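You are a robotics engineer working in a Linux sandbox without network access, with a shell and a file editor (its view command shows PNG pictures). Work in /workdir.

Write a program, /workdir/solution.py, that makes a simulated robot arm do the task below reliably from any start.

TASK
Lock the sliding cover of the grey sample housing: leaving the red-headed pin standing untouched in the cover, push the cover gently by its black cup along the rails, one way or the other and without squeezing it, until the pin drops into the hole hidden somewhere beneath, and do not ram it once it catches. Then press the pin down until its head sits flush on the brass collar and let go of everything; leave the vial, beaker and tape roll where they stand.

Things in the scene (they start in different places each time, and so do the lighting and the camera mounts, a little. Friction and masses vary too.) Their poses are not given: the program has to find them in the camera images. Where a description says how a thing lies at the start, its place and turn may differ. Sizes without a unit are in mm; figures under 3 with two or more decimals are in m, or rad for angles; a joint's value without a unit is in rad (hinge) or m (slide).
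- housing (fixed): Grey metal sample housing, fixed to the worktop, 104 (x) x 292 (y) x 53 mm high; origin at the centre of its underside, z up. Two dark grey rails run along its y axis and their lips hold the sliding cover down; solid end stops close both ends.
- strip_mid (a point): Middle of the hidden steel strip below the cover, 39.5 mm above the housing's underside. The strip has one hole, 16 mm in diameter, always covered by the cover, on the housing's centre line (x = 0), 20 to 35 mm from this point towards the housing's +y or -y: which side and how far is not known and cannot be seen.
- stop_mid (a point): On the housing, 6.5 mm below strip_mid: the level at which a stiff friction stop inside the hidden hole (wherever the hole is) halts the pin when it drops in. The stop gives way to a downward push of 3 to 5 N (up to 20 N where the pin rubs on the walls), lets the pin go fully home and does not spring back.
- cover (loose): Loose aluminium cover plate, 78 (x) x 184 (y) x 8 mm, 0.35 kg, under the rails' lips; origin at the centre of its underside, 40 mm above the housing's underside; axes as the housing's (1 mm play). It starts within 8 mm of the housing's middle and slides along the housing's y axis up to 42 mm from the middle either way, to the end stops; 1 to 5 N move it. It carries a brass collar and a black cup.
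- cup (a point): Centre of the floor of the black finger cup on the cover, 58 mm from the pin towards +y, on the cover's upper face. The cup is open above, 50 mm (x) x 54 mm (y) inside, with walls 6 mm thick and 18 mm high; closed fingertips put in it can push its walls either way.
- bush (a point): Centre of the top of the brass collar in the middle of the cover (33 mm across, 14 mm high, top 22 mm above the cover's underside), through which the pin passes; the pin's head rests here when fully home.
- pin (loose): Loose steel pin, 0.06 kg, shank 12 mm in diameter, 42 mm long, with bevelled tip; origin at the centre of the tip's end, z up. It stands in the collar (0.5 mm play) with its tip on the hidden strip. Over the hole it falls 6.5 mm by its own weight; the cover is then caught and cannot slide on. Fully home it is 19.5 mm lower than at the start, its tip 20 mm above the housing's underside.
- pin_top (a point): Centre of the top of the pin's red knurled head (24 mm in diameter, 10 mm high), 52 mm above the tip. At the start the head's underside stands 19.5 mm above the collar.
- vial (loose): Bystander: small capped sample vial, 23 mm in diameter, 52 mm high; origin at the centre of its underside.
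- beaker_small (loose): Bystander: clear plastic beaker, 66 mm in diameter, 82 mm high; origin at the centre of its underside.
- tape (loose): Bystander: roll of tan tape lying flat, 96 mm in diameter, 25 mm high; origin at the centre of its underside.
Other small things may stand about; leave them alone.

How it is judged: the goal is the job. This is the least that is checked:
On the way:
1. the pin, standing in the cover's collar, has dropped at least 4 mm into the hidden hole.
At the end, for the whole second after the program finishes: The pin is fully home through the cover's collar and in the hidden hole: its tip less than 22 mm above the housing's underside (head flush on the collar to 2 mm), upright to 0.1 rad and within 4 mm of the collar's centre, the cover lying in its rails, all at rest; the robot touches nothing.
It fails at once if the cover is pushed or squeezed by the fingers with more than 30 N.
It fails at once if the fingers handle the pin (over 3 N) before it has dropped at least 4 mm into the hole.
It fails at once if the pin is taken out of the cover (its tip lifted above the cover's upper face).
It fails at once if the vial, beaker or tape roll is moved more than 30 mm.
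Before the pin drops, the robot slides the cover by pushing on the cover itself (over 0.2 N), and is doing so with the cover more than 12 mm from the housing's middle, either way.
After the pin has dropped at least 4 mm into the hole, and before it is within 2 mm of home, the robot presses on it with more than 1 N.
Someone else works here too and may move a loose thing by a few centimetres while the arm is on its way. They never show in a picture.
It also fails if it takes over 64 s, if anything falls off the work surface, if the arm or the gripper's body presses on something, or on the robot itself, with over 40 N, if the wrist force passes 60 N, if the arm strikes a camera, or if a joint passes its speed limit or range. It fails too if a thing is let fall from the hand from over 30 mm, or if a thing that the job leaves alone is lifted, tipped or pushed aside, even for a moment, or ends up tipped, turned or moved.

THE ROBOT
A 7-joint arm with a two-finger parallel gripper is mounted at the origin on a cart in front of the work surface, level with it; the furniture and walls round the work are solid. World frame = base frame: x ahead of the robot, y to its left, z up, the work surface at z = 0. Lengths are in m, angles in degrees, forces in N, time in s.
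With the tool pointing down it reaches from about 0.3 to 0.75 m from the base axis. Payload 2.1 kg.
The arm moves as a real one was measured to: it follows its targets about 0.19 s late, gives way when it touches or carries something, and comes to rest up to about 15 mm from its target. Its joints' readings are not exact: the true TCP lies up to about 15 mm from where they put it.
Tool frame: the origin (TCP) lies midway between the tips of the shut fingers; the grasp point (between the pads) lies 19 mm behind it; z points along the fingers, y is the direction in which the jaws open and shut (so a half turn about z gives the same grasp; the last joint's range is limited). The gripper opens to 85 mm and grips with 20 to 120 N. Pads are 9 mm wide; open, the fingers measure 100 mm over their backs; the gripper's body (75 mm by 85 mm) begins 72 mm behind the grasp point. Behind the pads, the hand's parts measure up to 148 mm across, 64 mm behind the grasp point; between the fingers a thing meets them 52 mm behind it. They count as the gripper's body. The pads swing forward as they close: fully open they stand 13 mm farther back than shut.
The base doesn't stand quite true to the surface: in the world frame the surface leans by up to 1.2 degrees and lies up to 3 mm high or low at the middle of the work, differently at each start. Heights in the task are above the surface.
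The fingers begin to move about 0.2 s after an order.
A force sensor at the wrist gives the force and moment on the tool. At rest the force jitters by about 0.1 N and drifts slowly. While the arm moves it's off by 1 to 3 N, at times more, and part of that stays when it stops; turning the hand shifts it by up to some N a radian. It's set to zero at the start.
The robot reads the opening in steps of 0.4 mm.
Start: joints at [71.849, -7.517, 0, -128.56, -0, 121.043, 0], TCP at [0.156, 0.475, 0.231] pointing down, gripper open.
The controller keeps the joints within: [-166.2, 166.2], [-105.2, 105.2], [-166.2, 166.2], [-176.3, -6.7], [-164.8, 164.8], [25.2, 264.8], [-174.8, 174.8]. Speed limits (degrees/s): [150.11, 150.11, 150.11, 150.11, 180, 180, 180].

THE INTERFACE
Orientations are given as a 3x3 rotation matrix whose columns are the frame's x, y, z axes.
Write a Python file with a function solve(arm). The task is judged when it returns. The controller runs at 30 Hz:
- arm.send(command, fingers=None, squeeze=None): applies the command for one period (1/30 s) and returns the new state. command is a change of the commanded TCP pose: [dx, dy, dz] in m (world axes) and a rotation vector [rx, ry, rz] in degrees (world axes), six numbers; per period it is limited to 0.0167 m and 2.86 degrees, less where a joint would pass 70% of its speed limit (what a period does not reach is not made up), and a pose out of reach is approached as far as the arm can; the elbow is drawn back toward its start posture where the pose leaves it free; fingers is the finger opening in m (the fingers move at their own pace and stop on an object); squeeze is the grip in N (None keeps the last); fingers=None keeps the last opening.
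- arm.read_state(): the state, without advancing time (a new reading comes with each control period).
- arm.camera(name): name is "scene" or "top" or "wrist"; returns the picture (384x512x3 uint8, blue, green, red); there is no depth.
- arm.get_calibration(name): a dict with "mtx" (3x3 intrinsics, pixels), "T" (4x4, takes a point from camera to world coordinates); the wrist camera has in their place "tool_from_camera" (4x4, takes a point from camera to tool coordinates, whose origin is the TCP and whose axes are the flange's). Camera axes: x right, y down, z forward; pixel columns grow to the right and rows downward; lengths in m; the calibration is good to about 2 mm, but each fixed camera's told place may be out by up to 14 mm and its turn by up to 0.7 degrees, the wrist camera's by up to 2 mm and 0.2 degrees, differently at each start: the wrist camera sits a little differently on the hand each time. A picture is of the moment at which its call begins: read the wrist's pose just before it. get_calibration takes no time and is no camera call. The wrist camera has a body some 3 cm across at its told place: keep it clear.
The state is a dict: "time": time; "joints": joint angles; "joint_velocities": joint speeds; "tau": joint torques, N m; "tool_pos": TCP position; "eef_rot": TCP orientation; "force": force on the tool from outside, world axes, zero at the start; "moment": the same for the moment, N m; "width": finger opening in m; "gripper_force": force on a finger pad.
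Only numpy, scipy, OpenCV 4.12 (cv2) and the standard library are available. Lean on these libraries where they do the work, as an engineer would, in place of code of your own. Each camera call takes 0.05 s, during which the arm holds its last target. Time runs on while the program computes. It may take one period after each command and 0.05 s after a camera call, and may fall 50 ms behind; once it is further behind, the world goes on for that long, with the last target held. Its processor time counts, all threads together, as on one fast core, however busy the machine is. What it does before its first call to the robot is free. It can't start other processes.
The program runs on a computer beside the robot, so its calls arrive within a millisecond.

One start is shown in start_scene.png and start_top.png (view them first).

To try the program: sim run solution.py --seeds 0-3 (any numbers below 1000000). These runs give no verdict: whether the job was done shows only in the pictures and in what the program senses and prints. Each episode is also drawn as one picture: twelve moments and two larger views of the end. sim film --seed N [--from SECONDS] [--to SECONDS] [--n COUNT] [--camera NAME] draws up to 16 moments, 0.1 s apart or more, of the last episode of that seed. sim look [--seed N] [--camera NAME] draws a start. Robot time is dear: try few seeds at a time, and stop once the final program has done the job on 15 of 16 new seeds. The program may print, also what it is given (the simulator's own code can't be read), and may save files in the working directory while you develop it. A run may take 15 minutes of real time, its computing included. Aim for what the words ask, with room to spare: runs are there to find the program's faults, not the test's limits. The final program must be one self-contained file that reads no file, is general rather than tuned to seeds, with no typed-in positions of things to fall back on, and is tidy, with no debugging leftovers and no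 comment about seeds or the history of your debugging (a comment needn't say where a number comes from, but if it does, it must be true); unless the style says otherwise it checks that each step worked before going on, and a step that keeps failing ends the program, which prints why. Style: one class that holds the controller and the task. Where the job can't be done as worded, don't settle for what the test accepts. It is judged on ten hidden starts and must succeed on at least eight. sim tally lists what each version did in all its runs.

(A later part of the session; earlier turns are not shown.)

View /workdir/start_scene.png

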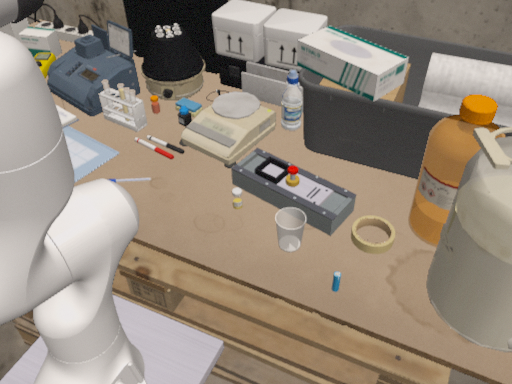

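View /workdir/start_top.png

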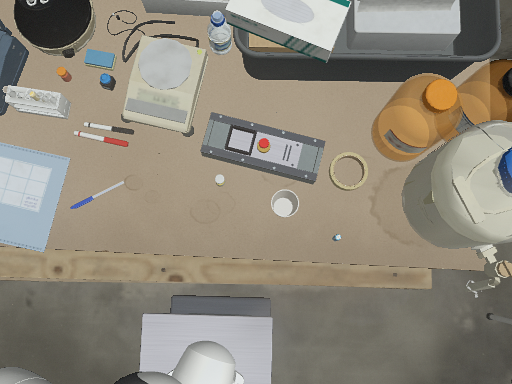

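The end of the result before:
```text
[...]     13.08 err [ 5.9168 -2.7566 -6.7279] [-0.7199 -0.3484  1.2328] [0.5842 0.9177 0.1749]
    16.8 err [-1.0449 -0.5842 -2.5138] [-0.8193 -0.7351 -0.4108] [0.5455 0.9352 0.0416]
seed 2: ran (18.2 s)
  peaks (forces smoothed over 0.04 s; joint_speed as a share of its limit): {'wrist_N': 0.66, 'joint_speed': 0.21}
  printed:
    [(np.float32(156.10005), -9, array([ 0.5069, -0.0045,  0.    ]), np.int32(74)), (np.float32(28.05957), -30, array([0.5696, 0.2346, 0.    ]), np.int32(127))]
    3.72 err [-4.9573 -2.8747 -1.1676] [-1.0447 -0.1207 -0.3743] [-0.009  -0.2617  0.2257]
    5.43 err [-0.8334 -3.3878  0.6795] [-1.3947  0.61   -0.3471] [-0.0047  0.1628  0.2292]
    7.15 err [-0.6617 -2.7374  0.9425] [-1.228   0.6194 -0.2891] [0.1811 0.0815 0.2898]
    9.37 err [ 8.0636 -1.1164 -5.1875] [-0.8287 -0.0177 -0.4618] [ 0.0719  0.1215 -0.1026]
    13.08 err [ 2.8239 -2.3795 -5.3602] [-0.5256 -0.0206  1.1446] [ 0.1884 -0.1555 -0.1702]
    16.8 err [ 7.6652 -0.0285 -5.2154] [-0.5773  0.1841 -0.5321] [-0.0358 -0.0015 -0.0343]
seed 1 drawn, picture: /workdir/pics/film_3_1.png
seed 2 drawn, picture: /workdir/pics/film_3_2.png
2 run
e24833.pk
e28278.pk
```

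```bash
cd /workdir; python3 -c "
import cv2,numpy as np,pickle
np.set_printoptions(precision=1,suppress=True)
s,log=pickle.load(open('d/e28278.pk','rb'))
I=[cv2.resize(s[i][1],None,fx=1.75,fy=1.75,interpolation=cv2.INTER_CUBIC) for i in (1,2,3,4,6,7)]
cv2.imwrite('m.png',np.vstack([np.hstack(I[k:k+2]) for k in (0,2,4)]))
for c,t in log[200::6]: print(round(t['time'],2),c*1e3,(t['tool_pos']-c)*1e3,t['force'])
"; python3 -c "import matplotlib"
```

View /workdir/m.png

```text
6.85 [493.9 111.8 110. ] [-0.6 -3.2  1. ] [0.7 1.  0.1]
7.05 [493.9 111.8 110. ] [-0.6 -3.1  1. ] [ 0.8  0.9 -0. ]
7.3 [494.1 111.  110.2] [-0.8 -2.3  0.7] [ 0.6  0.8 -0. ]
7.5 [495.4 105.9 111.6] [-2.   2.  -0.7] [0.6 0.9 0.5]
7.7 [497.8  97.2 113.9] [-3.2  5.4 -3. ] [0.4 0.6 0.3]
7.9 [500.6  86.5 116.8] [-4.2  6.8 -5.9] [0.4 1.  0.3]
8.1 [503.6  75.5 119.7] [-4.8  7.3 -8.4] [-0.2  1.3  0.3]
8.3 [506.3  65.6 122.4] [-3.3  6.7 -9.2] [-0.2  1.9  0.8]
8.5 [508.2  58.5 124.3] [-1.3  4.5 -8.8] [ 0.8  0.9 -0.3]
8.7 [508.9  55.7 125. ] [ 0.7  0.5 -7.9] [ 0.7  0.7 -0.5]
8.9 [508.9  55.7 125. ] [ 1.7 -2.5 -7.3] [ 0.4  0.8 -0.2]
9.1 [508.9  55.7 125. ] [ 1.7 -2.4 -7.3] [ 0.5  0.8 -0.1]
9.3 [508.9  55.7 125. ] [ 1.7 -2.  -7.3] [0.7 1.  0.1]
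9.55 [508.8  55.9 125. ] [ 1.7 -2.2 -7.4] [0.7 1.  0. ]
9.75 [508.6  56.7 125. ] [ 1.9 -2.8 -7.4] [0.6 0.9 0.3]
9.95 [508.2  58.2 125. ] [ 2.2 -3.3 -7.4] [ 0.5  0.9 -0.1]
10.15 [507.7  60.1 125. ] [ 2.5 -3.8 -7.4] [0.7 0.7 0.5]
10.35 [507.1  62.4 125. ] [ 2.9 -4.2 -7.4] [0.9 0.5 0.2]
10.55 [506.4  65.  125. ] [ 3.4 -4.5 -7.4] [ 0.7  0.4 -0.3]
10.75 [505.6  67.8 125. ] [ 3.9 -4.8 -7.3] [ 0.8  1.  -0.3]
10.95 [504.9  70.7 125. ] [ 4.3 -5.1 -7.2] [1.  1.2 0.5]
11.15 [504.1  73.6 125. ] [ 4.8 -5.2 -7.1] [ 0.9  0.8 -0.3]
11.35 [503.4  76.3 125. ] [ 5.2 -5.2 -7. ] [0.9 1.3 0. ]
11.55 [502.7  78.9 125. ] [ 5.5 -5.  -6.9] [0.6 0.5 0.4]
11.75 [502.1  81.1 125. ] [ 5.8 -4.8 -6.9] [0.8 0.6 0.1]
11.95 [501.6  82.8 125. ] [ 5.9 -4.5 -6.8] [0.9 0.6 0.3]
12.15 [501.3  84.1 125. ] [ 6.  -4.  -6.8] [ 0.7  0.9 -0.2]
12.35 [501.1  84.7 125. ] [ 6.  -3.5 -6.7] [ 0.9  0.7 -0.1]
12.55 [501.1  84.7 125. ] [ 5.9 -3.  -6.7] [0.7 0.9 0.3]
12.75 [501.1  84.7 125. ] [ 5.9 -2.9 -6.7] [0.6 0.8 0.2]
12.95 [501.1  84.7 125. ] [ 5.9 -2.8 -6.7] [0.6 0.9 0.4]
13.2 [501.1  84.6 125. ] [ 5.9 -2.6 -6.7] [0.6 0.7 0.2]
13.4 [501.5  83.2 125. ] [ 5.5 -1.2 -6.7] [0.6 0.8 0.2]
13.6 [502.3  80.3 125. ] [ 4.8  1.1 -6.7] [ 0.6  0.6 -0. ]
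13.8 [503.4  76.2 125. ] [ 4.1  2.8 -6.7] [ 0.8  0.4 -0.2]
14.0 [504.8  71.  125. ] [ 3.3  4.2 -6.7] [0.7 0.7 0. ]
14.2 [506.4  65.2 125. ] [ 2.3  5.7 -6.7] [1.  0.9 0.8]
14.4 [508.1  58.7 125. ] [ 1.3  6.9 -6.7] [0.6 1.2 0.5]
14.6 [509.9  52.  125. ] [ 0.3  7.  -6.7] [ 1.   1.4 -0.4]
14.8 [511.7  45.3 125. ] [-0.6  6.6 -6.6] [ 1.1  0.8 -0.1]
15.0 [513.4  38.8 125. ] [-1.   6.4 -6.1] [1.1 0.4 0.7]
15.2 [515.1  32.7 125. ] [-1.1  5.9 -5.3] [ 0.4  0.4 -0.8]
15.4 [516.5  27.2 125. ] [-1.2  5.2 -4.6] [1.1 0.8 0.3]
15.6 [517.7  22.8 125. ] [-1.3  4.4 -3.9] [ 0.2  0.7 -0.2]
15.8 [518.6  19.4 125. ] [-1.4  3.3 -3.3] [ 0.7  1.  -0.6]
16.0 [519.1  17.5 125. ] [-1.3  2.1 -2.8] [0.8 0.4 0.1]
16.2 [519.2  17.1 125. ] [-1.1  0.5 -2.6] [0.2 1.  0. ]
16.4 [519.2  17.1 125. ] [-1.1 -0.1 -2.5] [0.7 0.9 0. ]
16.6 [519.2  17.1 125. ] [-1.1 -0.3 -2.5] [ 0.6  0.9 -0.1]
16.8 [519.2  17.1 125. ] [-1.  -0.6 -2.5] [0.5 0.9 0. ]
Traceback (most recent call last):
  File "<string>", line 1, in <module>
    import matplotlib
ModuleNotFoundError: No module named 'matplotlib'
```

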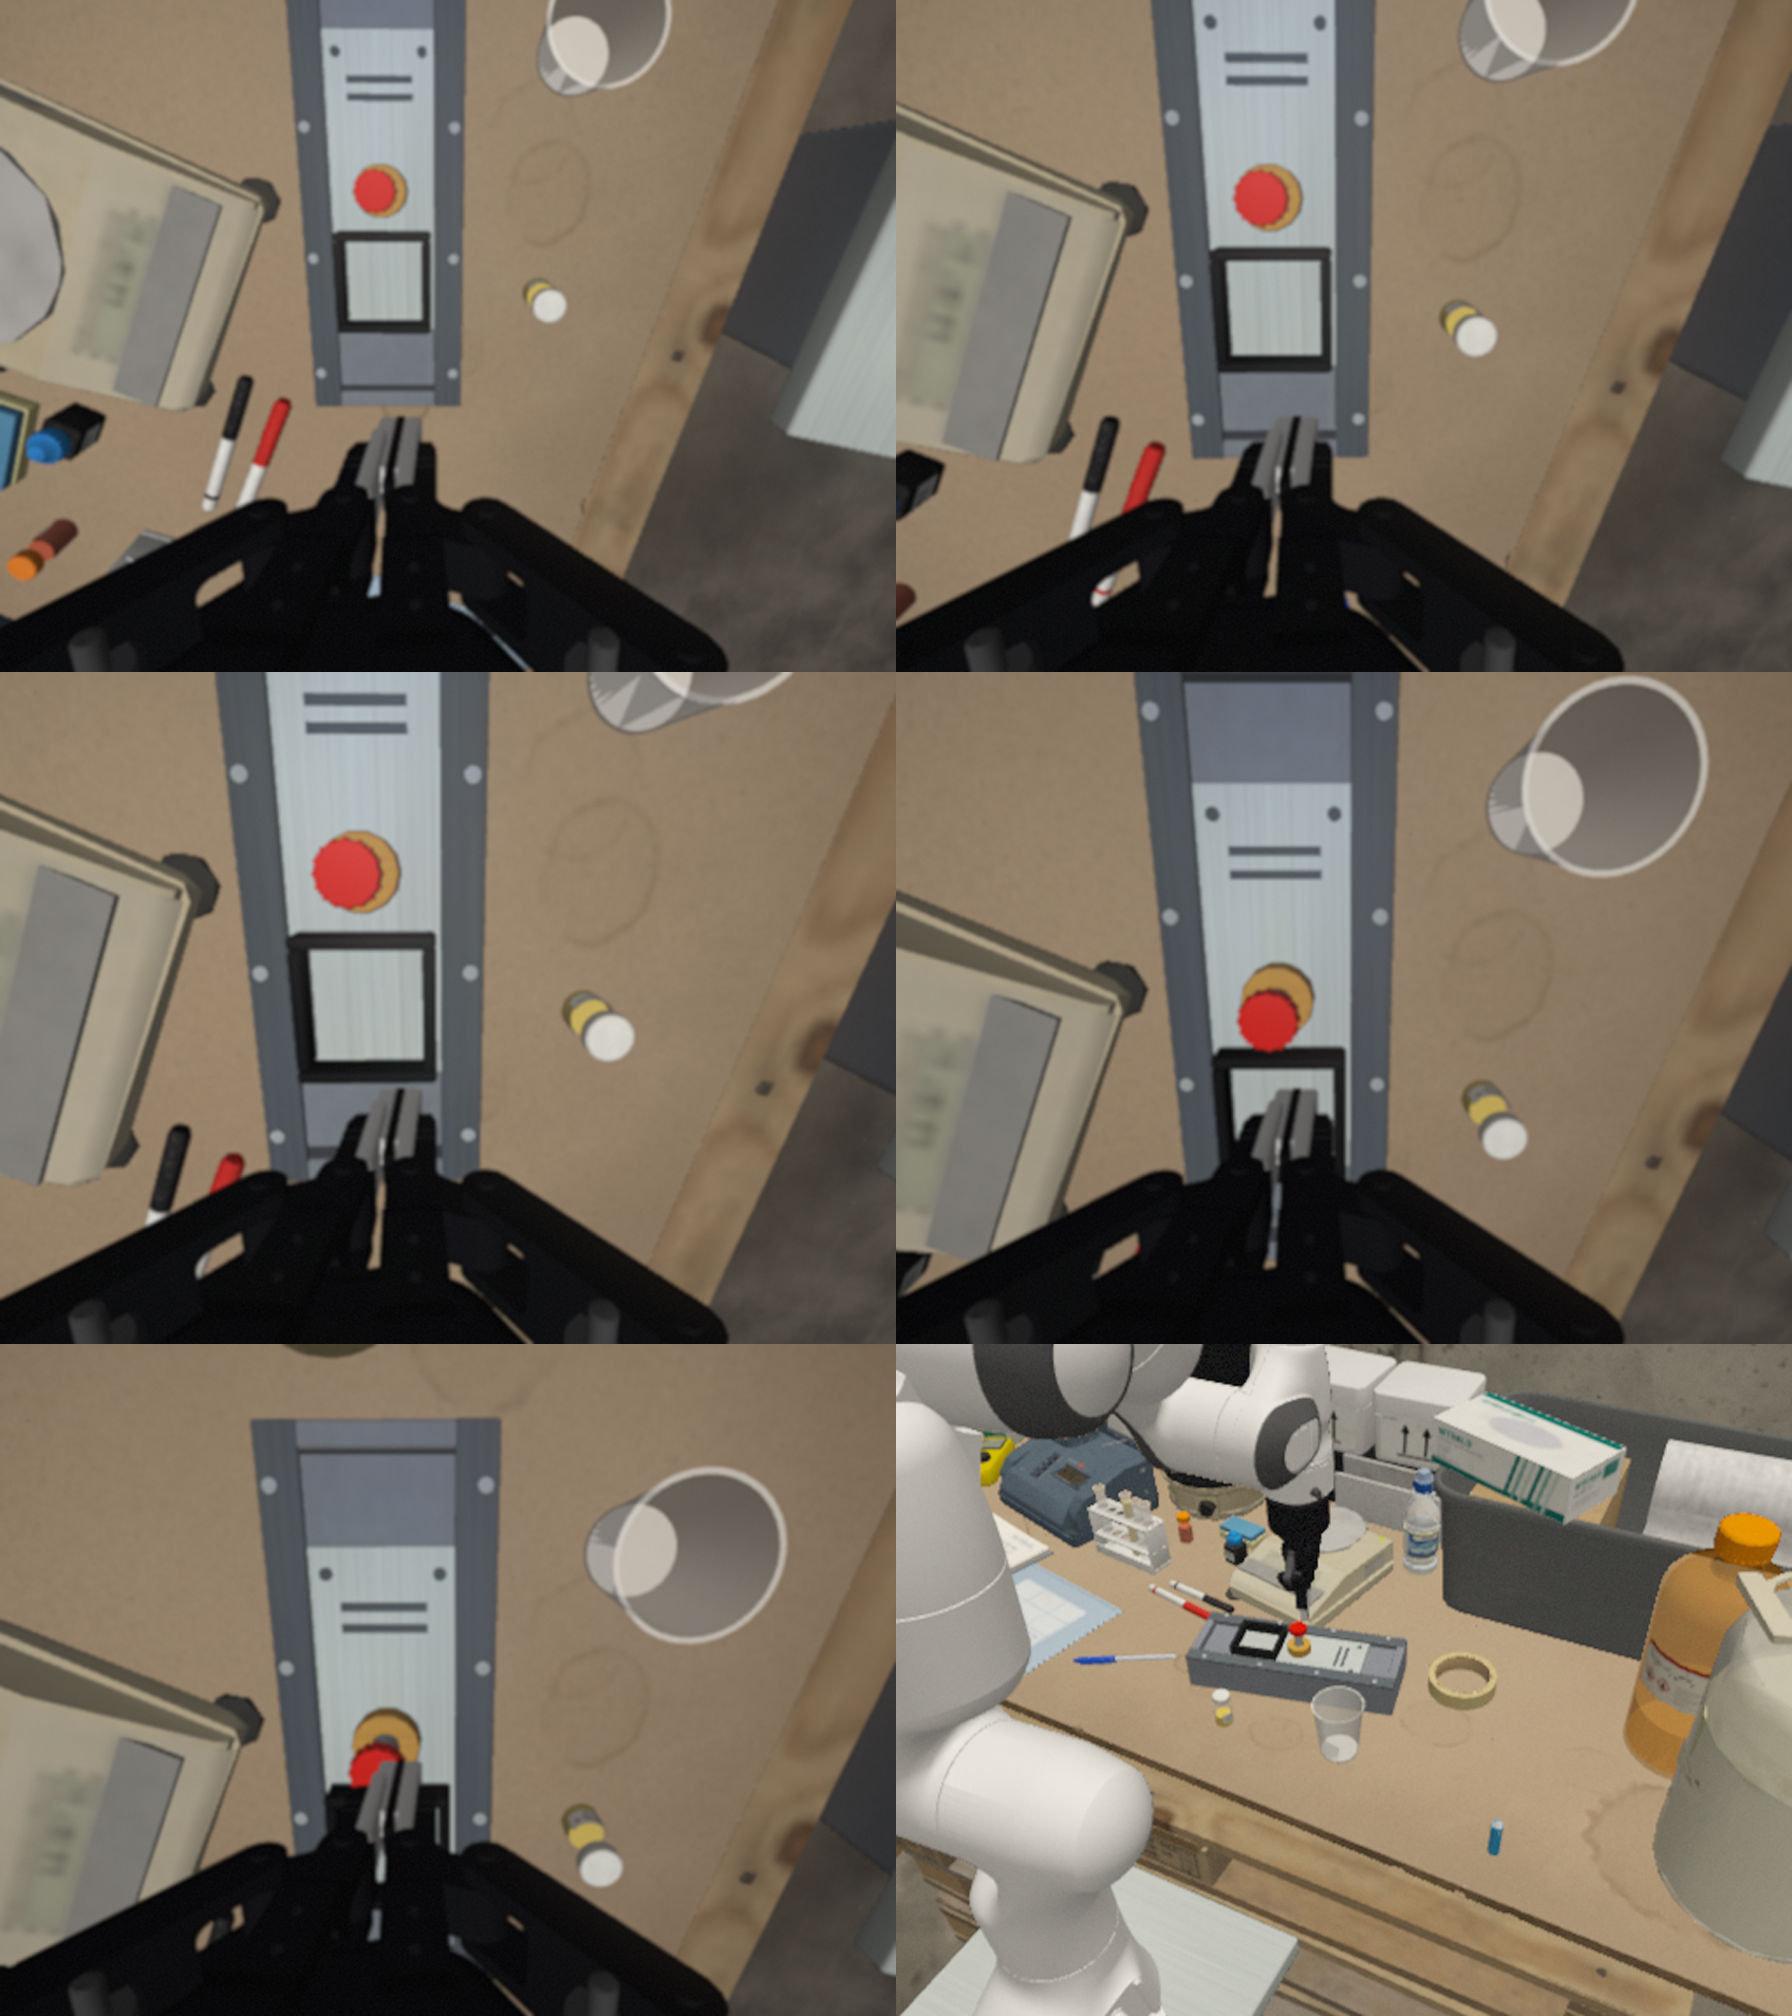

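```bash
cd /workdir; cat > solution.py <<'E'
"""Lock the sample housing: slide its cover until the pin drops, then press the pin home.

The top camera finds the housing roughly. From then on a model of housing, cover and pin
is fitted to the edges in the wrist pictures; it tells how far the cover has slid and how
far the pin has sunk. Units are m, rad, N and s; heights are above the housing's underside.
"""
from collections import deque

import cv2
import numpy as np
from scipy.ndimage import gaussian_filter1d, map_coordinates
from scipy.optimize import least_squares
from scipy.spatial.transform import Rotation

# Geometry
HOUSING_HALF, HOUSING_TOP = (0.052, 0.146), 0.053
COVER_HALF_LENGTH, COVER_TOP = 0.092, 0.048
CUP_Y, CUP_TOP = 0.058, 0.066
CUP_INNER_HALF, CUP_OUTER_HALF = (0.025, 0.027), (0.031, 0.033)
COLLAR_RADIUS, COLLAR_TOP = 0.0165, 0.062
HEAD_RADIUS, HEAD_HEIGHT, HEAD_TOP = 0.012, 0.010, 0.0915
SINK_HOME = 0.0195

# Model vector: housing position and rotation vector, cover offset (across, along) on the
# housing, pin offset in the collar, and how far the pin has sunk.
POSITION, TURN, COVER, PLAY = slice(0, 3), slice(3, 6), slice(6, 8), slice(8, 10)
SLIDE, SINK = 7, 10
ON_HOUSING, ON_COVER, ON_PIN = range(3)

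# Blue, green, red weights under which a part is brighter than its surroundings.
BLUISH, PALE, DARK = (1, 0, -1), (1 / 3, 1 / 3, 1 / 3), (-1 / 3, -1 / 3, -1 / 3)
BRASS, RED = (-1, 1, 0), (1, -2, 1)

# Controller
PERIOD, ARM_LAG, FEEDBACK_GAIN = 1 / 30, 0.2, 2.5
BUMP_FORCE = 10.0

# Task
SURVEY_HEIGHT, LOOK_HEIGHT, CLEAR_HEIGHT = 0.23, 0.145, 0.112
PUSH_HEIGHT = COVER_TOP + 0.008
GAP_SPEED, PUSH_SPEED, PRESS_SPEED = 0.03, 0.011, 0.012
SEARCH_REACHES = (0.038, 0.044)  # just past the farthest hole; then up to the end stops
PUSH_FORCE_LIMIT = 10.0
SINK_DROPPED = 0.004
SEAT_FORCES, PRESS_FORCE_LIMIT = (12.0, 22.0, 24.0), 25.0
FLUSH_TOLERANCE = 0.0015
TIME_LIMIT = 60.0


class CoverLocker:
    """The arm's controller, the vision and the steps of the task."""

    def __init__(self, arm):
        self.arm = arm
        self.state = arm.read_state()
        self.wrist = arm.get_calibration("wrist")
        self.target = self.state["tool_pos"].copy()
        self.attitude = Rotation.from_matrix(self.state["eef_rot"])
        self.trail = deque([(self.state["time"], self.target, self.attitude)])
        self.edges = self.build_edges()
        self.model = None

    # ---------------------------------------------------------------- controller

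    def step(self, target, attitude=None, soft_axis=None):
        """Advance one period with the fingers shut.

        The following error is integrated into the command, except along soft_axis, where
        the arm stays a plain spring.
        """
        attitude = self.attitude if attitude is None else attitude
        now = self.state["time"]
        self.trail.append((now, target, attitude))
        while self.trail[1][0] <= now - ARM_LAG:
            self.trail.popleft()
        _, due_position, due_attitude = self.trail[0]
        error = due_position - self.state["tool_pos"]
        if soft_axis is not None:
            error -= soft_axis * (error @ soft_axis)
        twist = (due_attitude * Rotation.from_matrix(self.state["eef_rot"]).inv()).as_rotvec()
        gain = FEEDBACK_GAIN * PERIOD
        shift = target - self.target + gain * np.clip(error, -0.01, 0.01)
        turn = (attitude * self.attitude.inv()).as_rotvec() + gain / 2 * twist
        self.target, self.attitude = target, attitude
        self.state = self.arm.send(np.r_[shift, np.degrees(turn)], fingers=0.0, squeeze=20.0)

    def move(self, goal, speed, attitude=None, tolerance=None, soft_axis=None):
        """Move along a straight line, then settle to within tolerance if one is given.

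        A move with a soft_axis leads out of a contact; any other must not meet anything.
        """
        start, start_attitude, rest = self.target, self.attitude, self.state["force"]
        turn = np.zeros(3) if attitude is None else (attitude * start_attitude.inv()).as_rotvec()
        duration = max(np.linalg.norm(goal - start) / speed, np.linalg.norm(turn) / 0.8, 0.4)
        settling = 0.0 if tolerance is None else 3.0
        for elapsed in np.arange(PERIOD, duration + settling + 1.5 * PERIOD, PERIOD):
            share = np.sin(np.pi / 2 * min(elapsed / duration, 1.0)) ** 2
            self.step(start + share * (goal - start),
                      Rotation.from_rotvec(share * turn) * start_attitude, soft_axis)
            if soft_axis is None and np.linalg.norm(self.state["force"] - rest) > BUMP_FORCE:
                raise RuntimeError("the hand met something on its way")
            miss = np.linalg.norm(self.state["tool_pos"] - goal)
            if elapsed >= duration and (tolerance is None or miss < tolerance):
                return
        if miss > 2 * tolerance:
            raise RuntimeError(f"the arm stays {miss * 1000:.0f} mm from its target")

    def resting_force(self):
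        """Hold still for a moment and return the mean force reading."""
        readings = []
        for _ in range(6):
            self.step(self.target)
            readings.append(self.state["force"])
        return np.mean(readings, axis=0)

    def check_time(self):
        if self.state["time"] > TIME_LIMIT:
            raise RuntimeError("time ran out")

    # -------------------------------------------------------------------- vision

    @staticmethod
    def build_edges():
        """Sample the parts' upright faces: place, outward normal, bottom and top, colour."""
        rows = []

        def box(centre_y, half, counts, outward, *face):
            for axis in (0, 1):
                for side in (-1, 1):
                    for along in np.linspace(-0.75, 0.75, counts[axis]):
                        unit = np.roll([side, along], axis)
                        rows.append((unit * half + (0, centre_y),
                                     np.roll([side * outward, 0], axis), *face))

        def cylinder(radius, count, *face):
            for angle in np.linspace(0, 2 * np.pi, count, endpoint=False):
                normal = np.array([np.cos(angle), np.sin(angle)])
                rows.append((radius * normal, normal, *face))

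        box(0, HOUSING_HALF, (24, 12), 1, (0, HOUSING_TOP), BLUISH, ON_HOUSING)
        box(CUP_Y, CUP_INNER_HALF, (7, 7), -1, (COVER_TOP, CUP_TOP), DARK, ON_COVER)
        box(CUP_Y, CUP_OUTER_HALF, (0, 7), 1, (COVER_TOP, CUP_TOP), DARK, ON_COVER)
        for x in np.linspace(-0.025, 0.025, 7):
            rows.append(((x, -COVER_HALF_LENGTH), (0, -1), (COVER_TOP,) * 2, PALE, ON_COVER))
        cylinder(COLLAR_RADIUS, 24, (COVER_TOP, COLLAR_TOP), BRASS, ON_COVER)
        cylinder(HEAD_RADIUS, 67, (HEAD_TOP - HEAD_HEIGHT, HEAD_TOP), RED, ON_PIN)
        names = ("place", "normal", "heights", "colour", "part")
        return {name: np.array(column) for name, column in zip(names, zip(*rows))}

    @staticmethod
    def project(points, matrix, pose):
        rays = (points - pose[:3, 3]) @ pose[:3, :3] @ matrix.T
        return rays[..., :2] / rays[..., 2:]

    @staticmethod
    def sample(plane, pixels):
        return map_coordinates(plane, [pixels[..., 1], pixels[..., 0]], output=float,
                               order=1, mode="nearest")

    @staticmethod
    def to_world(model, points):
        return Rotation.from_rotvec(model[TURN]).apply(points) + model[POSITION]

    def top_view(self):
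        calibration = self.arm.get_calibration("top")
        return self.arm.camera("top"), calibration["mtx"], calibration["T"]

    def wrist_view(self):
        state = self.arm.read_state()
        tool = np.eye(4)
        tool[:3, :3], tool[:3, 3] = state["eef_rot"], state["tool_pos"]
        return self.arm.camera("wrist"), self.wrist["mtx"], tool @ self.wrist["tool_from_camera"]

    def detect(self, image, matrix, pose):
        """Return a rough model from the red spot that has a black cup beside it, or None."""
        hue, saturation, value = cv2.split(cv2.cvtColor(image, cv2.COLOR_BGR2HSV))
        red = ((hue < 8) | (hue > 171)) & (saturation > 120) & (value > 60)
        _, _, stats, centres = cv2.connectedComponentsWithStats(red.astype(np.uint8))
        grey = cv2.cvtColor(image, cv2.COLOR_BGR2GRAY)
        square = np.array([np.roll([side, along], axis) for axis in (0, 1) for side in (-1, 1)
                           for along in np.linspace(-1, 1, 7)])
        wall = square * np.mean([CUP_INNER_HALF, CUP_OUTER_HALF], axis=0)
        wall = np.c_[wall, np.zeros(len(wall))]
        pattern = np.array([wall + (0, CUP_Y, CUP_TOP), wall / 2 + (0, CUP_Y, COVER_TOP)])
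        yaws = np.radians(np.arange(-180, 180, 3))
        patterns = np.einsum("aij,bcj->baci", Rotation.from_euler("z", yaws).as_matrix(), pattern)
        best_contrast, model = 0.45, None
        for area, centre in zip(stats[1:, cv2.CC_STAT_AREA], centres[1:]):
            ray = pose[:3, :3] @ np.linalg.solve(matrix, [*centre, 1])
            for level in (0, -0.01, 0.01, -0.02, 0.02):
                depth = (HEAD_TOP + level - pose[2, 3]) / ray[2]
                if not 0.4 < area / (np.pi * (HEAD_RADIUS * matrix[0, 0] / depth) ** 2) < 2:
                    continue
                origin = pose[:3, 3] + depth * ray - (0, 0, HEAD_TOP)
                rim, floor = self.sample(grey, self.project(patterns + origin, matrix, pose))
                contrast = 1 - rim.mean(axis=1) / (np.percentile(floor, 20, axis=1) + 1)
                if contrast.max() > best_contrast:
                    best_contrast = contrast.max()
                    model = np.r_[origin, 0, 0, yaws[contrast.argmax()], np.zeros(5)]
        return model

    def edge_pixels(self, model, points, matrix, pose):
        """Project the edge points, each moved with the part it belongs to."""
        cover = np.r_[model[COVER], 0]
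        shifts = np.array([np.zeros(3), cover, cover + np.r_[model[PLAY], -model[SINK]]])
        return self.project(self.to_world(model, points + shifts[self.edges["part"]]), matrix, pose)

    def outline(self, model, matrix, pose):
        """Return the silhouette: points, their pixels and picture normals, and which show."""
        edges = self.edges
        bottom, top = (np.c_[edges["place"], height] for height in edges["heights"].T)
        normal = np.c_[edges["normal"], np.zeros(len(top))] * 1e-4
        low, high, outside, beside = (
            self.edge_pixels(model, points, matrix, pose)
            for points in (bottom, top, top + normal, top + np.cross(normal, (0, 0, 1))))
        across = (beside - high)[:, ::-1] * (1, -1)
        across *= np.sum(across * (outside - high), axis=1, keepdims=True)
        across /= np.linalg.norm(across, axis=1, keepdims=True)
        face_shows = np.sum((low - high) * across, axis=1, keepdims=True) > 0
        points, pixels = np.where(face_shows, bottom, top), np.where(face_shows, low, high)

        on_pin = edges["part"] == ON_PIN
        centre, radius = cv2.minEnclosingCircle(pixels[on_pin].astype(np.float32))
        behind_head = ~on_pin & (np.linalg.norm(pixels - centre, axis=1) < radius + 3)
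        right, down = (pixels - self.project(np.zeros(3), matrix, self.wrist["tool_from_camera"])).T
        behind_hand = down > np.interp(abs(right), (20, 55), (-12, 30))
        return points, pixels, across, ~behind_head & ~behind_hand

    def find_edges(self, image, pixels, across, reach):
        """Search reach pixels to each side for the edges; return them and which are clear."""
        pitch = 0.5
        offsets = np.arange(-reach - 3, reach + 3 + pitch, pitch)
        lines = pixels[:, None] + offsets[:, None] * across[:, None]
        profiles = sum(self.sample(image[..., c], lines) * self.edges["colour"][:, [c]]
                       for c in range(3))
        fall = -gaussian_filter1d(profiles, 1.5, order=1, mode="nearest") / pitch
        strength, peak = fall.max(axis=1), offsets[fall.argmax(axis=1)]
        weights = np.maximum(fall - 0.3 * strength[:, None], 0) * (abs(offsets - peak[:, None]) < 3)
        offset = weights @ offsets / (weights.sum(axis=1) + 1e-9)
        in_picture = np.all((pixels > 4) & (pixels < np.subtract(image.shape[1::-1], 5)), axis=1)
        return pixels + offset[:, None] * across, in_picture & (strength > 4) & (abs(peak) <= reach)

    def fit(self, guess, spread, reaches, image, matrix, pose):
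        """Fit the model to a wrist picture, held loosely to guess; None if it does not match."""
        model = guess
        for reach in reaches:
            points, pixels, across, shows = self.outline(model, matrix, pose)
            found, clear = self.find_edges(image, pixels, across, reach)
            used = shows & clear

            def misfit(trial):
                return np.sum((self.edge_pixels(trial, points, matrix, pose) - found) * across, 1)

            model = least_squares(
                lambda trial: np.r_[misfit(trial)[used] / 0.5, (trial - guess) / spread],
                model, loss="soft_l1", x_scale=spread, ftol=1e-3, max_nfev=10).x
        matched = used & (abs(misfit(model)) < 1.5)
        counts, expected = (np.bincount(self.edges["part"], which) for which in (matched, shows))
        return model if np.all(counts >= np.maximum(0.5 * expected, 6)) else None

    def acquire(self, view):
        """Find the model afresh in a wrist view; None if it is not there."""
        guess = self.detect(*view)
        spread = np.array([0.05, 0.05, 0.02, 0.015, 0.015, 0.1, 5e-4, 0.05, 3e-4, 3e-4, 0.002])
        return None if guess is None else self.fit(guess, spread, (30, 12, 4, 3), *view)

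    def follow(self, view):
        """Carry the model on to a new wrist view; None if it no longer matches."""
        spread = np.array([0.002, 5e-4, 0.001, 0.002, 0.002, 0.01, 5e-4, 0.02, 3e-4, 3e-4, 0.02])
        guess = self.model.copy()
        guess[PLAY] = 0
        return self.fit(guess, spread, (8, 3), *view)

    def look(self):
        """Update the model from three good wrist pictures."""
        models = []
        for _ in range(8):
            view = self.wrist_view()
            model = None if self.model is None else self.follow(view)
            if model is None:
                model = self.acquire(view)
            self.step(self.target)
            if model is not None:
                self.model = model
                models.append(model)
            if len(models) == 3:
                self.model = np.median(models, axis=0)
                return
        raise RuntimeError("the wrist camera cannot make out the cover and the pin")

    # ---------------------------------------------------------------------- task

    def axes(self):
        """The housing's across, along and up directions in the world."""
        return Rotation.from_rotvec(self.model[TURN]).as_matrix().T

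    def on_cover(self, y, height):
        """World point on the cover's centre line, y from the pin."""
        return self.to_world(self.model, [0, self.model[SLIDE] + y, height])

    @staticmethod
    def hand_attitude(model):
        """Fingers down, jaws across the rails: the hand's slim side and camera face the pin."""
        across, along, up = Rotation.from_rotvec(model[TURN]).as_matrix().T
        return Rotation.from_matrix(np.c_[along, across, -up])

    def find_housing(self):
        for _ in range(5):
            rough = self.detect(*self.top_view())
            if rough is not None:
                break
        else:
            raise RuntimeError("the top camera shows no red pin beside a black cup")
        self.move(self.to_world(rough, [0, CUP_Y + 0.012, SURVEY_HEIGHT]), 0.22,
                  self.hand_attitude(rough), tolerance=0.006)
        self.look()
        self.move(self.on_cover(CUP_Y + 0.012, LOOK_HEIGHT), 0.1,
                  self.hand_attitude(self.model), tolerance=0.004)
        self.look()

    def hover(self, y, height):
        """Come to rest over a point of the cover, following it if it has been moved."""
        for _ in range(4):
            self.move(self.on_cover(y, height), 0.07, tolerance=0.002)
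            self.look()
            if np.linalg.norm(self.on_cover(y, height) - self.target) < 0.004:
                return
        raise RuntimeError("the cover does not stay where it was seen")

    def enter_cup(self):
        self.hover(CUP_Y, CUP_TOP + 0.03)
        self.move(self.on_cover(CUP_Y, PUSH_HEIGHT), 0.035, tolerance=0.002)
        self.look()

    def pin_dropped(self):
        return self.model[SINK] > SINK_DROPPED

    def push(self, side, reach, rest):
        """Push the cover to one side until the pin drops, it is blocked or it gets to reach.

        Returns whether it was blocked.
        """
        direction = side * self.axes()[1]
        last_time, unseen, blocked = self.state["time"], 0, False
        while not (blocked or self.pin_dropped() or side * self.model[SLIDE] >= reach):
            self.check_time()
            wall = self.on_cover(CUP_Y + side * CUP_INNER_HALF[1], PUSH_HEIGHT)
            gap = (wall - self.state["tool_pos"]) @ direction
            speed = np.interp(gap, (0.011, 0.018), (PUSH_SPEED, GAP_SPEED))
            for _ in range(2):
                advance = speed * min(self.state["time"] - last_time, 0.1)
                last_time = self.state["time"]
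                self.step(self.target + advance * direction, soft_axis=direction)
                blocked |= np.linalg.norm(self.state["force"] - rest) > PUSH_FORCE_LIMIT
            model = self.follow(self.wrist_view())
            unseen = unseen + 1 if model is None else 0
            if model is not None:
                self.model = model
            elif unseen > 2:
                break
        lead = max((self.target - self.state["tool_pos"]) @ direction, 0)
        self.move(self.target - (lead + 0.008) * direction, 0.05, soft_axis=direction)
        self.look()
        return blocked

    def slide_until_pin_drops(self):
        rest = self.resting_force()
        nearer = 1 if self.model[SLIDE] > 0 else -1
        for reach in SEARCH_REACHES:
            for side in (nearer, -nearer):
                for _ in range(3):
                    blocked = self.push(side, reach, rest)
                    if self.pin_dropped():
                        return
                    if blocked or side * self.model[SLIDE] > reach - 0.001:
                        break
        raise RuntimeError("the pin did not drop anywhere the cover would slide to")

    def rise(self):
        """Lift the fingertips straight up until they clear the pin."""
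        up = self.axes()[2]
        climb = (self.on_cover(0, CLEAR_HEIGHT) - self.target) @ up
        if climb > 0:
            self.move(self.target + climb * up, 0.07, soft_axis=up)

    def leave_cup(self):
        self.move(self.on_cover(CUP_Y, PUSH_HEIGHT), 0.04)
        self.move(self.on_cover(CUP_Y, CLEAR_HEIGHT), 0.07, tolerance=0.005)

    def press(self, seat_force):
        """Press until the pin stands still at home under seat_force; True if it did."""
        up = self.axes()[2]
        home = self.on_cover(0, HEAD_TOP - SINK_HOME)
        self.move(self.on_cover(0, HEAD_TOP - self.model[SINK] + 0.008), 0.04, tolerance=0.0015)
        rest = self.resting_force()
        heights = deque(maxlen=10)
        while True:
            self.check_time()
            self.step(self.target - PRESS_SPEED * PERIOD * up, soft_axis=up)
            force = self.state["force"] - rest
            heights.append((self.state["tool_pos"] - home) @ up)
            near_home = abs(heights[-1]) < 0.005
            if near_home and force @ up > seat_force and np.ptp(heights) < 0.0003:
                return True
            if np.linalg.norm(force) > PRESS_FORCE_LIMIT or heights[-1] < -0.007:
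                return near_home

    def press_pin_home(self):
        self.hover(0, CLEAR_HEIGHT)
        if not self.pin_dropped():
            raise RuntimeError("on a second look the pin has not dropped")
        for seat_force in SEAT_FORCES:
            seated = self.press(seat_force)
            self.rise()
            self.hover(0, CLEAR_HEIGHT)
            if seated and self.model[SINK] > SINK_HOME - FLUSH_TOLERANCE:
                return
        proud = (SINK_HOME - self.model[SINK]) * 1000
        raise RuntimeError(f"the pin will not seat; its head looks {proud:.1f} mm proud")

    def run(self):
        try:
            self.find_housing()
            self.enter_cup()
            self.slide_until_pin_drops()
            self.leave_cup()
            self.press_pin_home()
        except RuntimeError as reason:
            print(f"Stopped: {reason}.")
            if self.model is not None:
                self.rise()
        else:
            print(f"Locked: cover {self.model[SLIDE] * 1000:+.1f} mm from the middle, "
                  f"pin {self.model[SINK] * 1000:.1f} mm down.")


def solve(arm):
    CoverLocker(arm).run()
E
cat > off.py <<'E'
import pickle,numpy as np,cv2,time,glob
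from solution import *
np.set_printoptions(precision=1,suppress=True,linewidth=150)
out=[]
for f in glob.glob('d/e*.pk'):
    s,_=pickle.load(open(f,'rb'))
    L=CoverLocker.__new__(CoverLocker); L.edges=L.build_edges(); L.wrist=s[1][2]; L.model=None
    print(L.detect(s[0][1],s[0][2]['mtx'],s[0][2]['T'])*1e3)
    for n,im,c,st in s[1:7]:
        T=np.eye(4);T[:3,:3]=st['eef_rot'];T[:3,3]=st['tool_pos'];v=(im,c['mtx'],T@c['tool_from_camera'])
        t=time.process_time();a=L.acquire(v);t1=time.process_time();print('acq',None if a is None else a*1e3,round(t1-t,3))
        if L.model is not None:
            a=L.follow(v);print('  fol',None if a is None else a*1e3,round(time.process_time()-t1,3))
        if a is not None:L.model=a
        P,px,ac,sh=L.outline(L.model,*v[1:]); fo,cl=L.find_edges(im,px,ac,3); r=((fo-px)*ac).sum(1)
        print('     res',[round(float(np.median(r[a:b][(sh&cl)[a:b]])),2) if (sh&cl)[a:b].any() else None for a,b in((0,48),(48,72),(72,86),(86,100),(100,114),(114,121),(121,145),(145,212))])
        o=cv2.resize(im,None,fx=3,fy=3,interpolation=cv2.INTER_CUBIC)
        for p,k in zip(px,sh&cl): cv2.circle(o,tuple(int(round(x)) for x in p*3+1),2,(0,255,0) if k else (255,0,255),-1)
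        out.append(o[:900,350:900])
cv2.imwrite('m.png',np.vstack([np.hstack(out[:3]),np.hstack(out[3:6])]))
E
OMP_NUM_THREADS=1 python3 off.py
```

View /workdir/m.png

```text
[ 510.4   -2.9  -20.     0.     0.  -209.4    0.     0.     0.     0.     0. ]
acq [ 509.3  -14.6    6.4    0.   -12.3 -180.8    0.4   -1.     0.3    0.8   20.7] 0.037
     res [-0.11, 0.0, -0.66, -0.95, -0.68, 0.87, -0.48, -0.08]
acq None 0.042
  fol [ 507.9  -14.6    7.2    0.6  -12.6 -177.1    0.1    1.3    0.1    0.7   15.5] 0.012
     res [-0.18, None, -0.69, -1.07, -0.77, 0.97, -0.59, -0.02]
acq [ 508.   -11.4    6.4    6.8  -21.9 -174.     0.3    0.6   -0.     0.3    9. ] 0.038
  fol [ 507.1  -14.6    6.6    2.5  -13.3 -174.6    0.1    3.7   -0.1    0.3    9.8] 0.016
     res [0.01, None, -0.97, -1.28, -0.43, None, -0.46, -0.05]
acq None 0.04
  fol [ 505.1  -14.6    5.6    1.6  -13.5 -174.3   -0.3    5.    -0.1    2.    10.8] 0.011
     res [0.03, None, -0.56, None, 1.44, None, -0.18, -0.08]
acq [ 506.2  -13.5    6.5   -2.1  -10.5 -174.6   -0.3    0.9    0.     3.3   12.7] 0.036
  fol [ 506.2  -14.6    6.5    1.1  -13.5 -174.5   -0.2    2.3    0.1    3.4   13.1] 0.012
     res [-0.08, None, -0.56, -0.98, -1.33, 0.99, -1.5, -0.08]
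acq None 0.009
  fol None 0.015
     res [2.8, -3.04, None, None, None, 1.76, -0.77, None]
[512.1  57.7 -20.    0.    0.  261.8   0.    0.    0.    0.    0. ]
acq [536.2  36.4   6.  -12.1 -26.  250.8   1.   -2.3   1.4   0.2  13.7] 0.038
     res [-0.15, -0.04, -0.54, -0.75, -0.48, 0.66, -0.53, -0.09]
acq [536.5  39.1   4.3   9.  -61.3 256.5   1.2  -1.    2.    0.1   7.2] 0.034
  fol [535.2  37.1   5.6  -8.5 -26.5 255.2   1.   -0.3   1.2  -0.   10.6] 0.011
     res [-0.04, 1.76, -0.67, -0.93, -0.45, None, -0.58, -0.0]
acq [535.   42.3   4.6   8.9 -58.4 259.9   1.3  -2.5   2.    0.1   6. ] 0.041
  fol [534.8  37.1   5.5  -5.  -27.1 258.4   1.1   1.9   1.2  -0.1   8. ] 0.013
     res [-0.05, None, -0.67, -1.16, -0.49, None, -0.65, -0.05]
acq None 0.045
  fol [532.1  37.1   4.2  -9.5 -27.5 256.8   1.5   1.9   1.2   2.1  11. ] 0.011
     res [0.09, None, 0.27, None, 0.83, None, -0.49, -0.09]
acq [544.2  -8.9   8.2 -12.6  -4.1 257.    0.7  47.3   0.9   2.1  12.6] 0.039
  fol [533.3  37.1   5.6 -11.4 -27.2 256.9   1.1  -0.    1.2   2.   10.7] 0.013
     res [-0.11, None, -0.16, -0.78, -1.12, 1.13, -1.49, -0.09]
acq None 0.009
  fol [530.   37.7   3.8 -11.8 -27.  256.8   1.8   2.8   0.1  -0.    7.4] 0.016
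     res [-0.03, -0.02, None, None, None, None, 0.16, -0.15]
```

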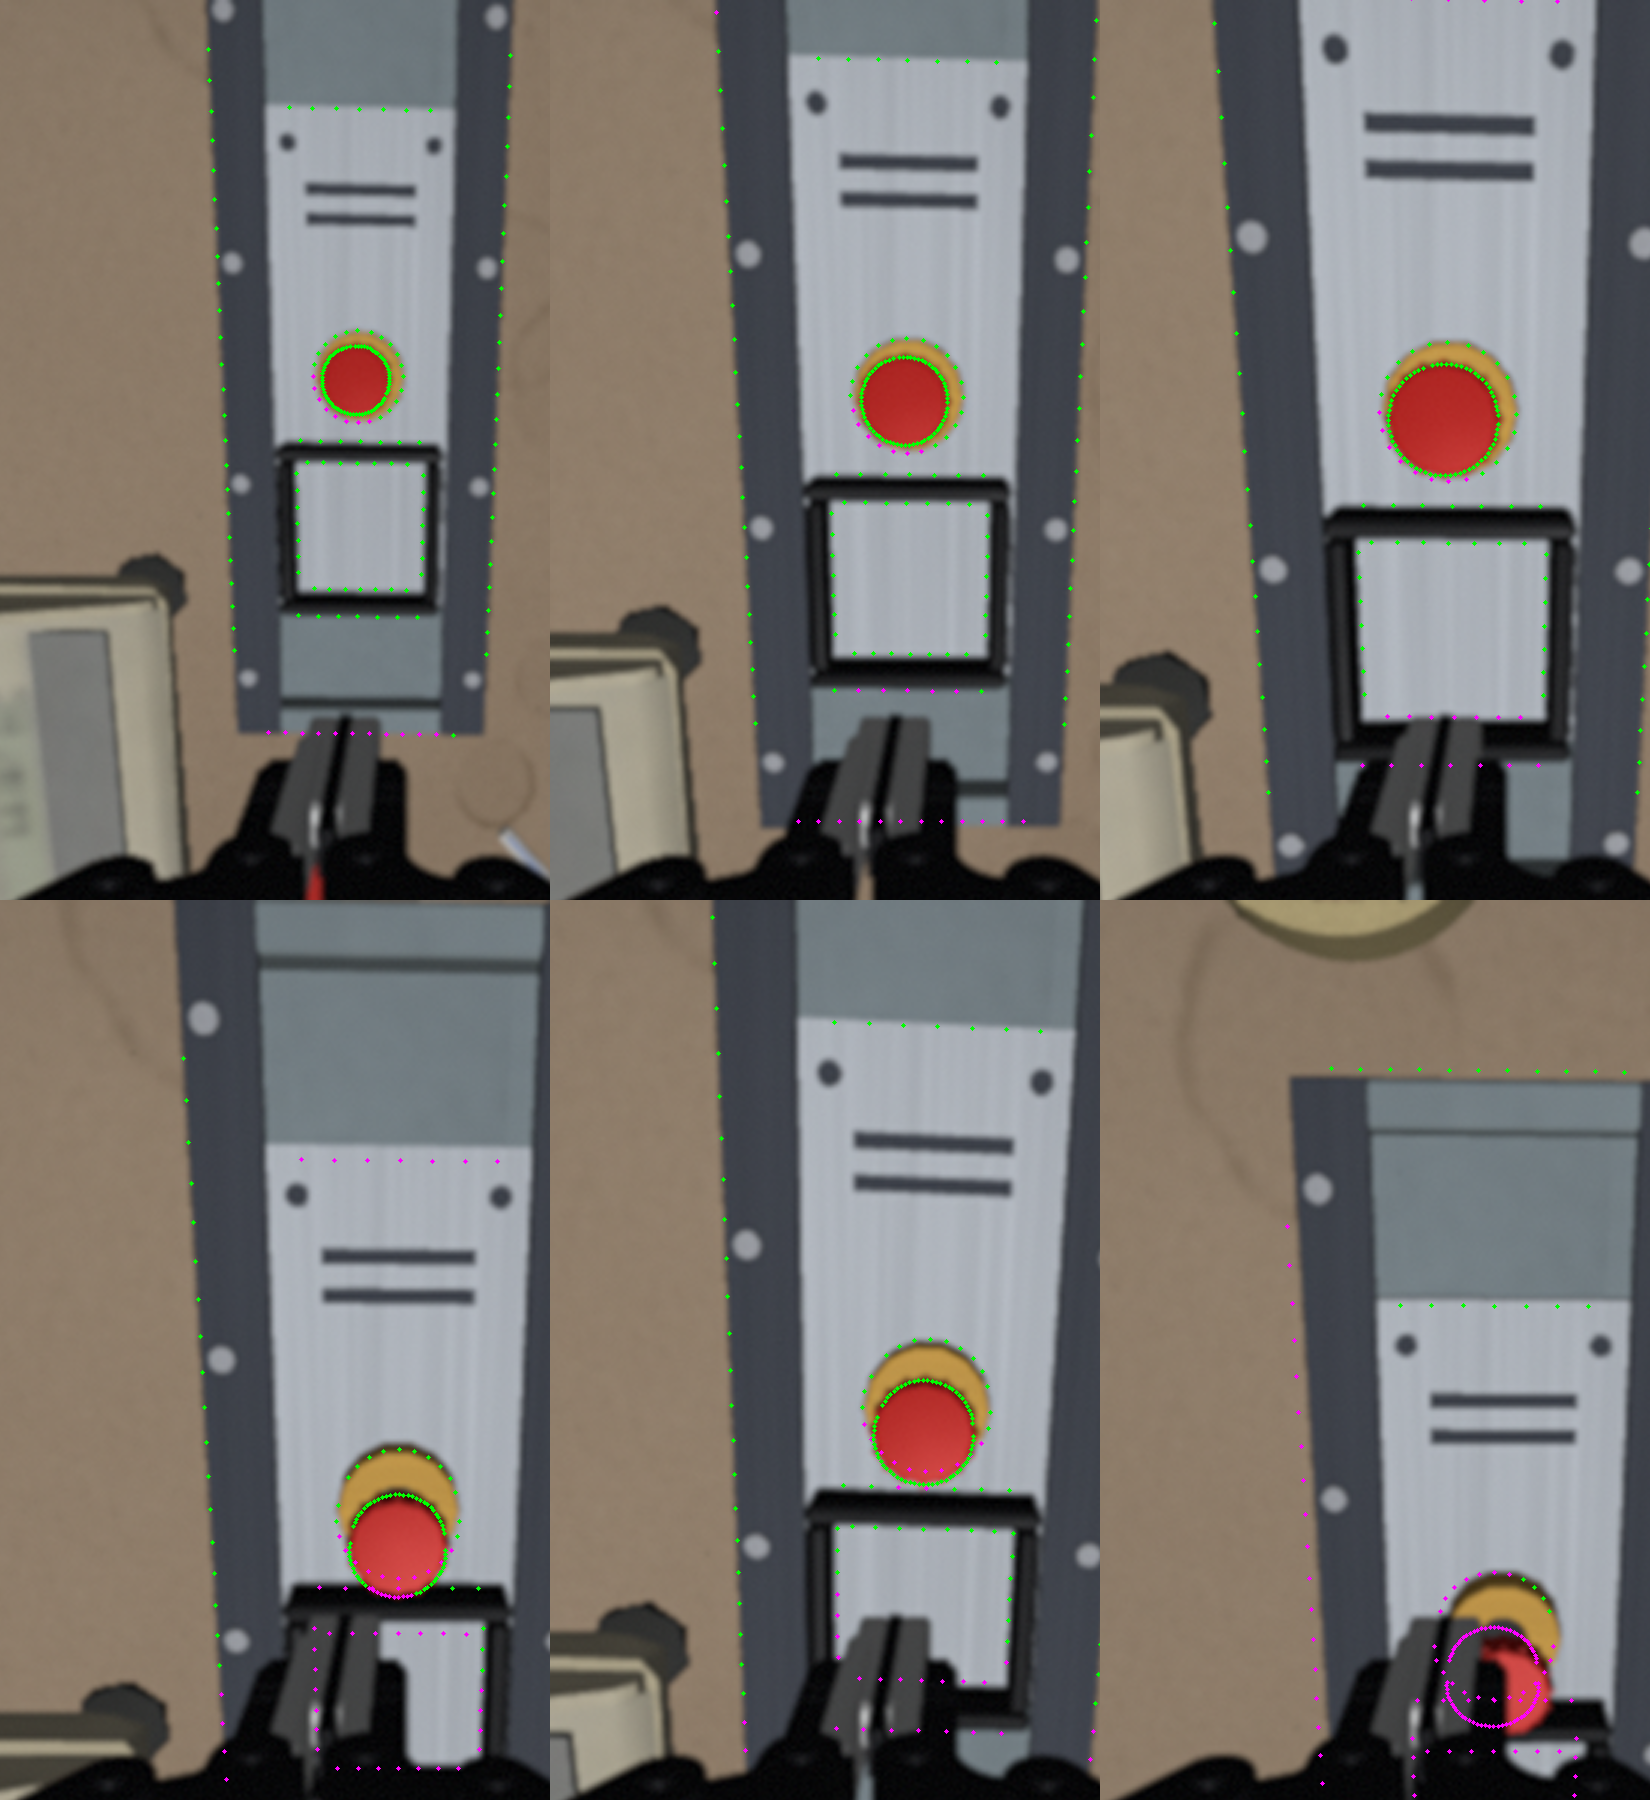

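```bash
cd /workdir; python3 - <<'E'
s=open('solution.py').read()
s=s.replace('''        profiles = sum(self.sample(image[..., c], lines)''','''        light = cv2.LUT(image, LINEAR_LIGHT)
        profiles = sum(self.sample(light[..., c], lines)''')
s=s.replace('''BRASS, RED = (-1, 1, 0), (1, -2, 1)
''','''BRASS, RED = (-1, 1, 0), (1, -2, 1)
LINEAR_LIGHT = 255 * np.linspace(0, 1, 256, dtype=np.float32) ** 2.2
''')
s=s.replace("(COVER_TOP, COLLAR_TOP), BRASS","(COLLAR_TOP,) * 2, BRASS").replace("(HEAD_TOP - HEAD_HEIGHT, HEAD_TOP)","(HEAD_TOP,) * 2")
s=s.replace("HEAD_RADIUS, HEAD_HEIGHT, HEAD_TOP = 0.012, 0.010, 0.0915","HEAD_RADIUS, HEAD_TOP = 0.012, 0.0915").replace("strength > 4","strength > 2")
open('solution.py','w').write(s)
E
OMP_NUM_THREADS=1 python3 off.py
cat > ba.py <<'E'
import pickle,numpy as np,cv2,glob,solution
from solution import *
np.set_printoptions(precision=2,suppress=True,linewidth=170)
for f in glob.glob('d/e*.pk'):
    s,_=pickle.load(open(f,'rb'))
    L=CoverLocker.__new__(CoverLocker); L.edges=L.build_edges(); L.wrist=s[1][2]; L.model=None
    D=[];M=[]
    for n,im,c,st in s[1:7]:
        T=np.eye(4);T[:3,:3]=st['eef_rot'];T[:3,3]=st['tool_pos'];v=(im,c['mtx'],T@c['tool_from_camera'])
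        a=L.acquire(v) if L.model is None else L.follow(v)
        if a is not None:L.model=a
        P,px,ac,sh=L.outline(L.model,*v[1:]); fo,cl=L.find_edges(im,px,ac,5)
        D.append((P,fo,ac,sh&cl,v));M.append(L.model.copy())
    def res(x,split=False):
        k1,fs,rz,hr,cr,cl,hl=x[:7];o=[]
        for i,(P,fo,ac,u,v) in enumerate(D):
            m=np.r_[x[15+3*i:18+3*i],x[12:15],x[7:11],0]
            P=P.copy();P[:72,2]+=rz*(P[:72,2]>0);P[145:,:2]*=1+hr/.012;P[121:145,:2]*=1+cr/.0165;P[114:121,1]-=cl;P[48:72,1]*=1+hl/.146
            p=L.edge_pixels(m,P,*v[1:]);c=v[1][:2,2];q=(p-c)/v[1][0,0];p=c+(p-c)*(1+fs+k1*(q*q).sum(1,keepdims=True))
            r=((p-fo)*ac).sum(1);o.append(np.where(u,r,np.nan) if split else r[u])
        return o if split else np.r_[np.concatenate(o),fs/.003,x[11]]
    x=np.r_[np.zeros(7),M[0][6:10],0,M[0][3:6],np.concatenate([m[:3] for m in M])]
    r=least_squares(res,x,loss='soft_l1',f_scale=.3,x_scale='jac');x=r.x*1e3
    print('k1 fs railz headr collr coverl housl',x[:7],'cover/play',x[7:11],'rot',x[12:15],'med',np.median(abs(r.fun)));print(x[15:].reshape(-1,3))
E
python3 ba.py
```

```text
[ 510.4   -2.9  -20.     0.     0.  -209.4    0.     0.     0.     0.     0. ]
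acq [ 509.   -14.8    8.1   -6.    -9.3 -181.3    0.1   -1.2   -0.     0.4   13. ] 0.035
     res [0.04, 0.0, -0.03, -0.32, -0.17, 0.12, -0.17, -0.05]
acq [ 508.   -13.     8.4   -1.6   -9.8 -177.1    0.    -0.4   -0.2    0.5   11.7] 0.032
  fol [ 507.7  -14.8    8.4   -4.9   -9.7 -177.4    0.     1.3   -0.2    0.3   12.3] 0.011
     res [-0.04, None, -0.15, -0.52, -0.05, 0.17, -0.46, -0.02]
acq [ 506.3  -19.7    7.5    1.9  -15.9 -174.4    0.1    8.5   -0.1    0.4    8.9] 0.034
  fol [ 506.9  -14.8    7.8   -2.9  -10.2 -175.1    0.     3.3   -0.2    0.3    9.4] 0.011
     res [0.03, None, -0.3, -0.75, -0.06, None, -0.45, -0.04]
acq [ 508.5    5.1    6.9  -10.5  -13.  -174.9   -0.2  -18.5   -0.1    3.3   10.7] 0.033
  fol [ 504.9  -14.8    7.2   -3.7  -10.5 -174.7   -0.3    2.    -0.2    3.8   11.5] 0.013
     res [-0.07, None, 0.0, -1.25, -0.46, 0.51, -0.41, -0.09]
acq [ 506.9  -10.8    7.4   -6.9  -14.4 -175.3   -0.1   -2.    -0.1    2.     9.9] 0.031
  fol [ 506.   -14.8    7.5   -4.   -10.7 -175.2   -0.1    2.2   -0.2    2.2   10.6] 0.012
     res [-0.0, None, -0.09, -0.8, -0.5, 0.28, -0.66, -0.08]
acq None 0.007
  fol None 0.013
     res [2.79, -2.8, None, None, None, 1.7, 2.81, None]
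[512.1  57.7 -20.    0.    0.  261.8   0.    0.    0.    0.    0. ]
acq [534.8  35.7   7.8 -13.2   2.5 250.6   0.3  -1.9   0.5   0.2   9.8] 0.036
     res [0.03, -0.1, -0.26, -0.17, -0.1, 0.09, -0.31, -0.1]
acq [533.6  38.7   7.   -6.1  -2.5 255.6   0.4  -2.1   0.6   0.3   8.4] 0.036
  fol [533.8  36.5   7.6 -12.5   2.4 255.    0.4  -0.3   0.6   0.2   9.5] 0.012
     res [0.01, 1.91, -0.37, -0.39, -0.3, None, -0.49, -0.02]
acq [534.   34.8   7.1  -6.1   1.3 258.4   0.4   3.8   0.5   0.2   7.4] 0.028
  fol [533.4  36.5   7.3 -11.2   2.6 257.6   0.4   1.7   0.6   0.1   7.9] 0.011
     res [-0.02, None, -0.42, -0.39, -0.13, None, -0.54, -0.04]
acq [532.7  29.3   6.  -27.2   0.6 253.7   0.4   6.5   0.1   1.2   5.5] 0.037
  fol [530.6  36.5   6.6 -15.8   3.  256.    0.4  -0.4   0.3   1.8   6.8] 0.012
     res [-0.02, None, 0.01, -1.02, -0.21, 0.27, -0.34, -0.08]
acq [531.4  39.2   6.8 -20.9  -1.2 255.3   0.3  -2.9   0.3   0.7   6.4] 0.034
  fol [532.   36.5   7.  -17.3   2.8 255.7   0.3   0.    0.2   0.9   7. ] 0.011
     res [-0.0, None, -0.25, -0.73, -0.32, 0.23, -0.52, -0.07]
acq None 0.006
  fol [528.4  37.6   6.  -17.8   2.8 256.2  -0.2  -2.7  -0.1   0.1   1.3] 0.013
     res [-0.07, -0.1, None, None, None, 0.13, -0.29, -0.0]
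k1 fs railz headr collr coverl housl [ 8.96 -0.16 -0.28 -0.64 -0.55  0.11  0.11] cover/play [ 0.14 -1.01  0.14  0.21] rot [   5.07  -31.65 -176.01] med 0.13463537781602297
[[510.07 -14.45   7.84]
 [509.08 -12.2    8.08]
 [508.47 -10.48   7.76]
 [506.36 -11.68   7.32]
 [507.44 -11.29   7.56]
 [504.74 -11.93   6.85]]
k1 fs railz headr collr coverl housl [11.72 -0.28 -0.65 -0.49 -0.69 -0.2  -0.68] cover/play [ 0.27 -2.44  0.17  0.24] rot [ -6.41 -14.65 255.02] med 0.1490534609507809
[[535.34  36.89   7.14]
 [533.97  39.05   7.14]
 [533.02  40.77   6.94]
 [530.93  38.75   6.35]
 [532.04  39.36   6.76]
 [529.45  37.53   5.73]]
```

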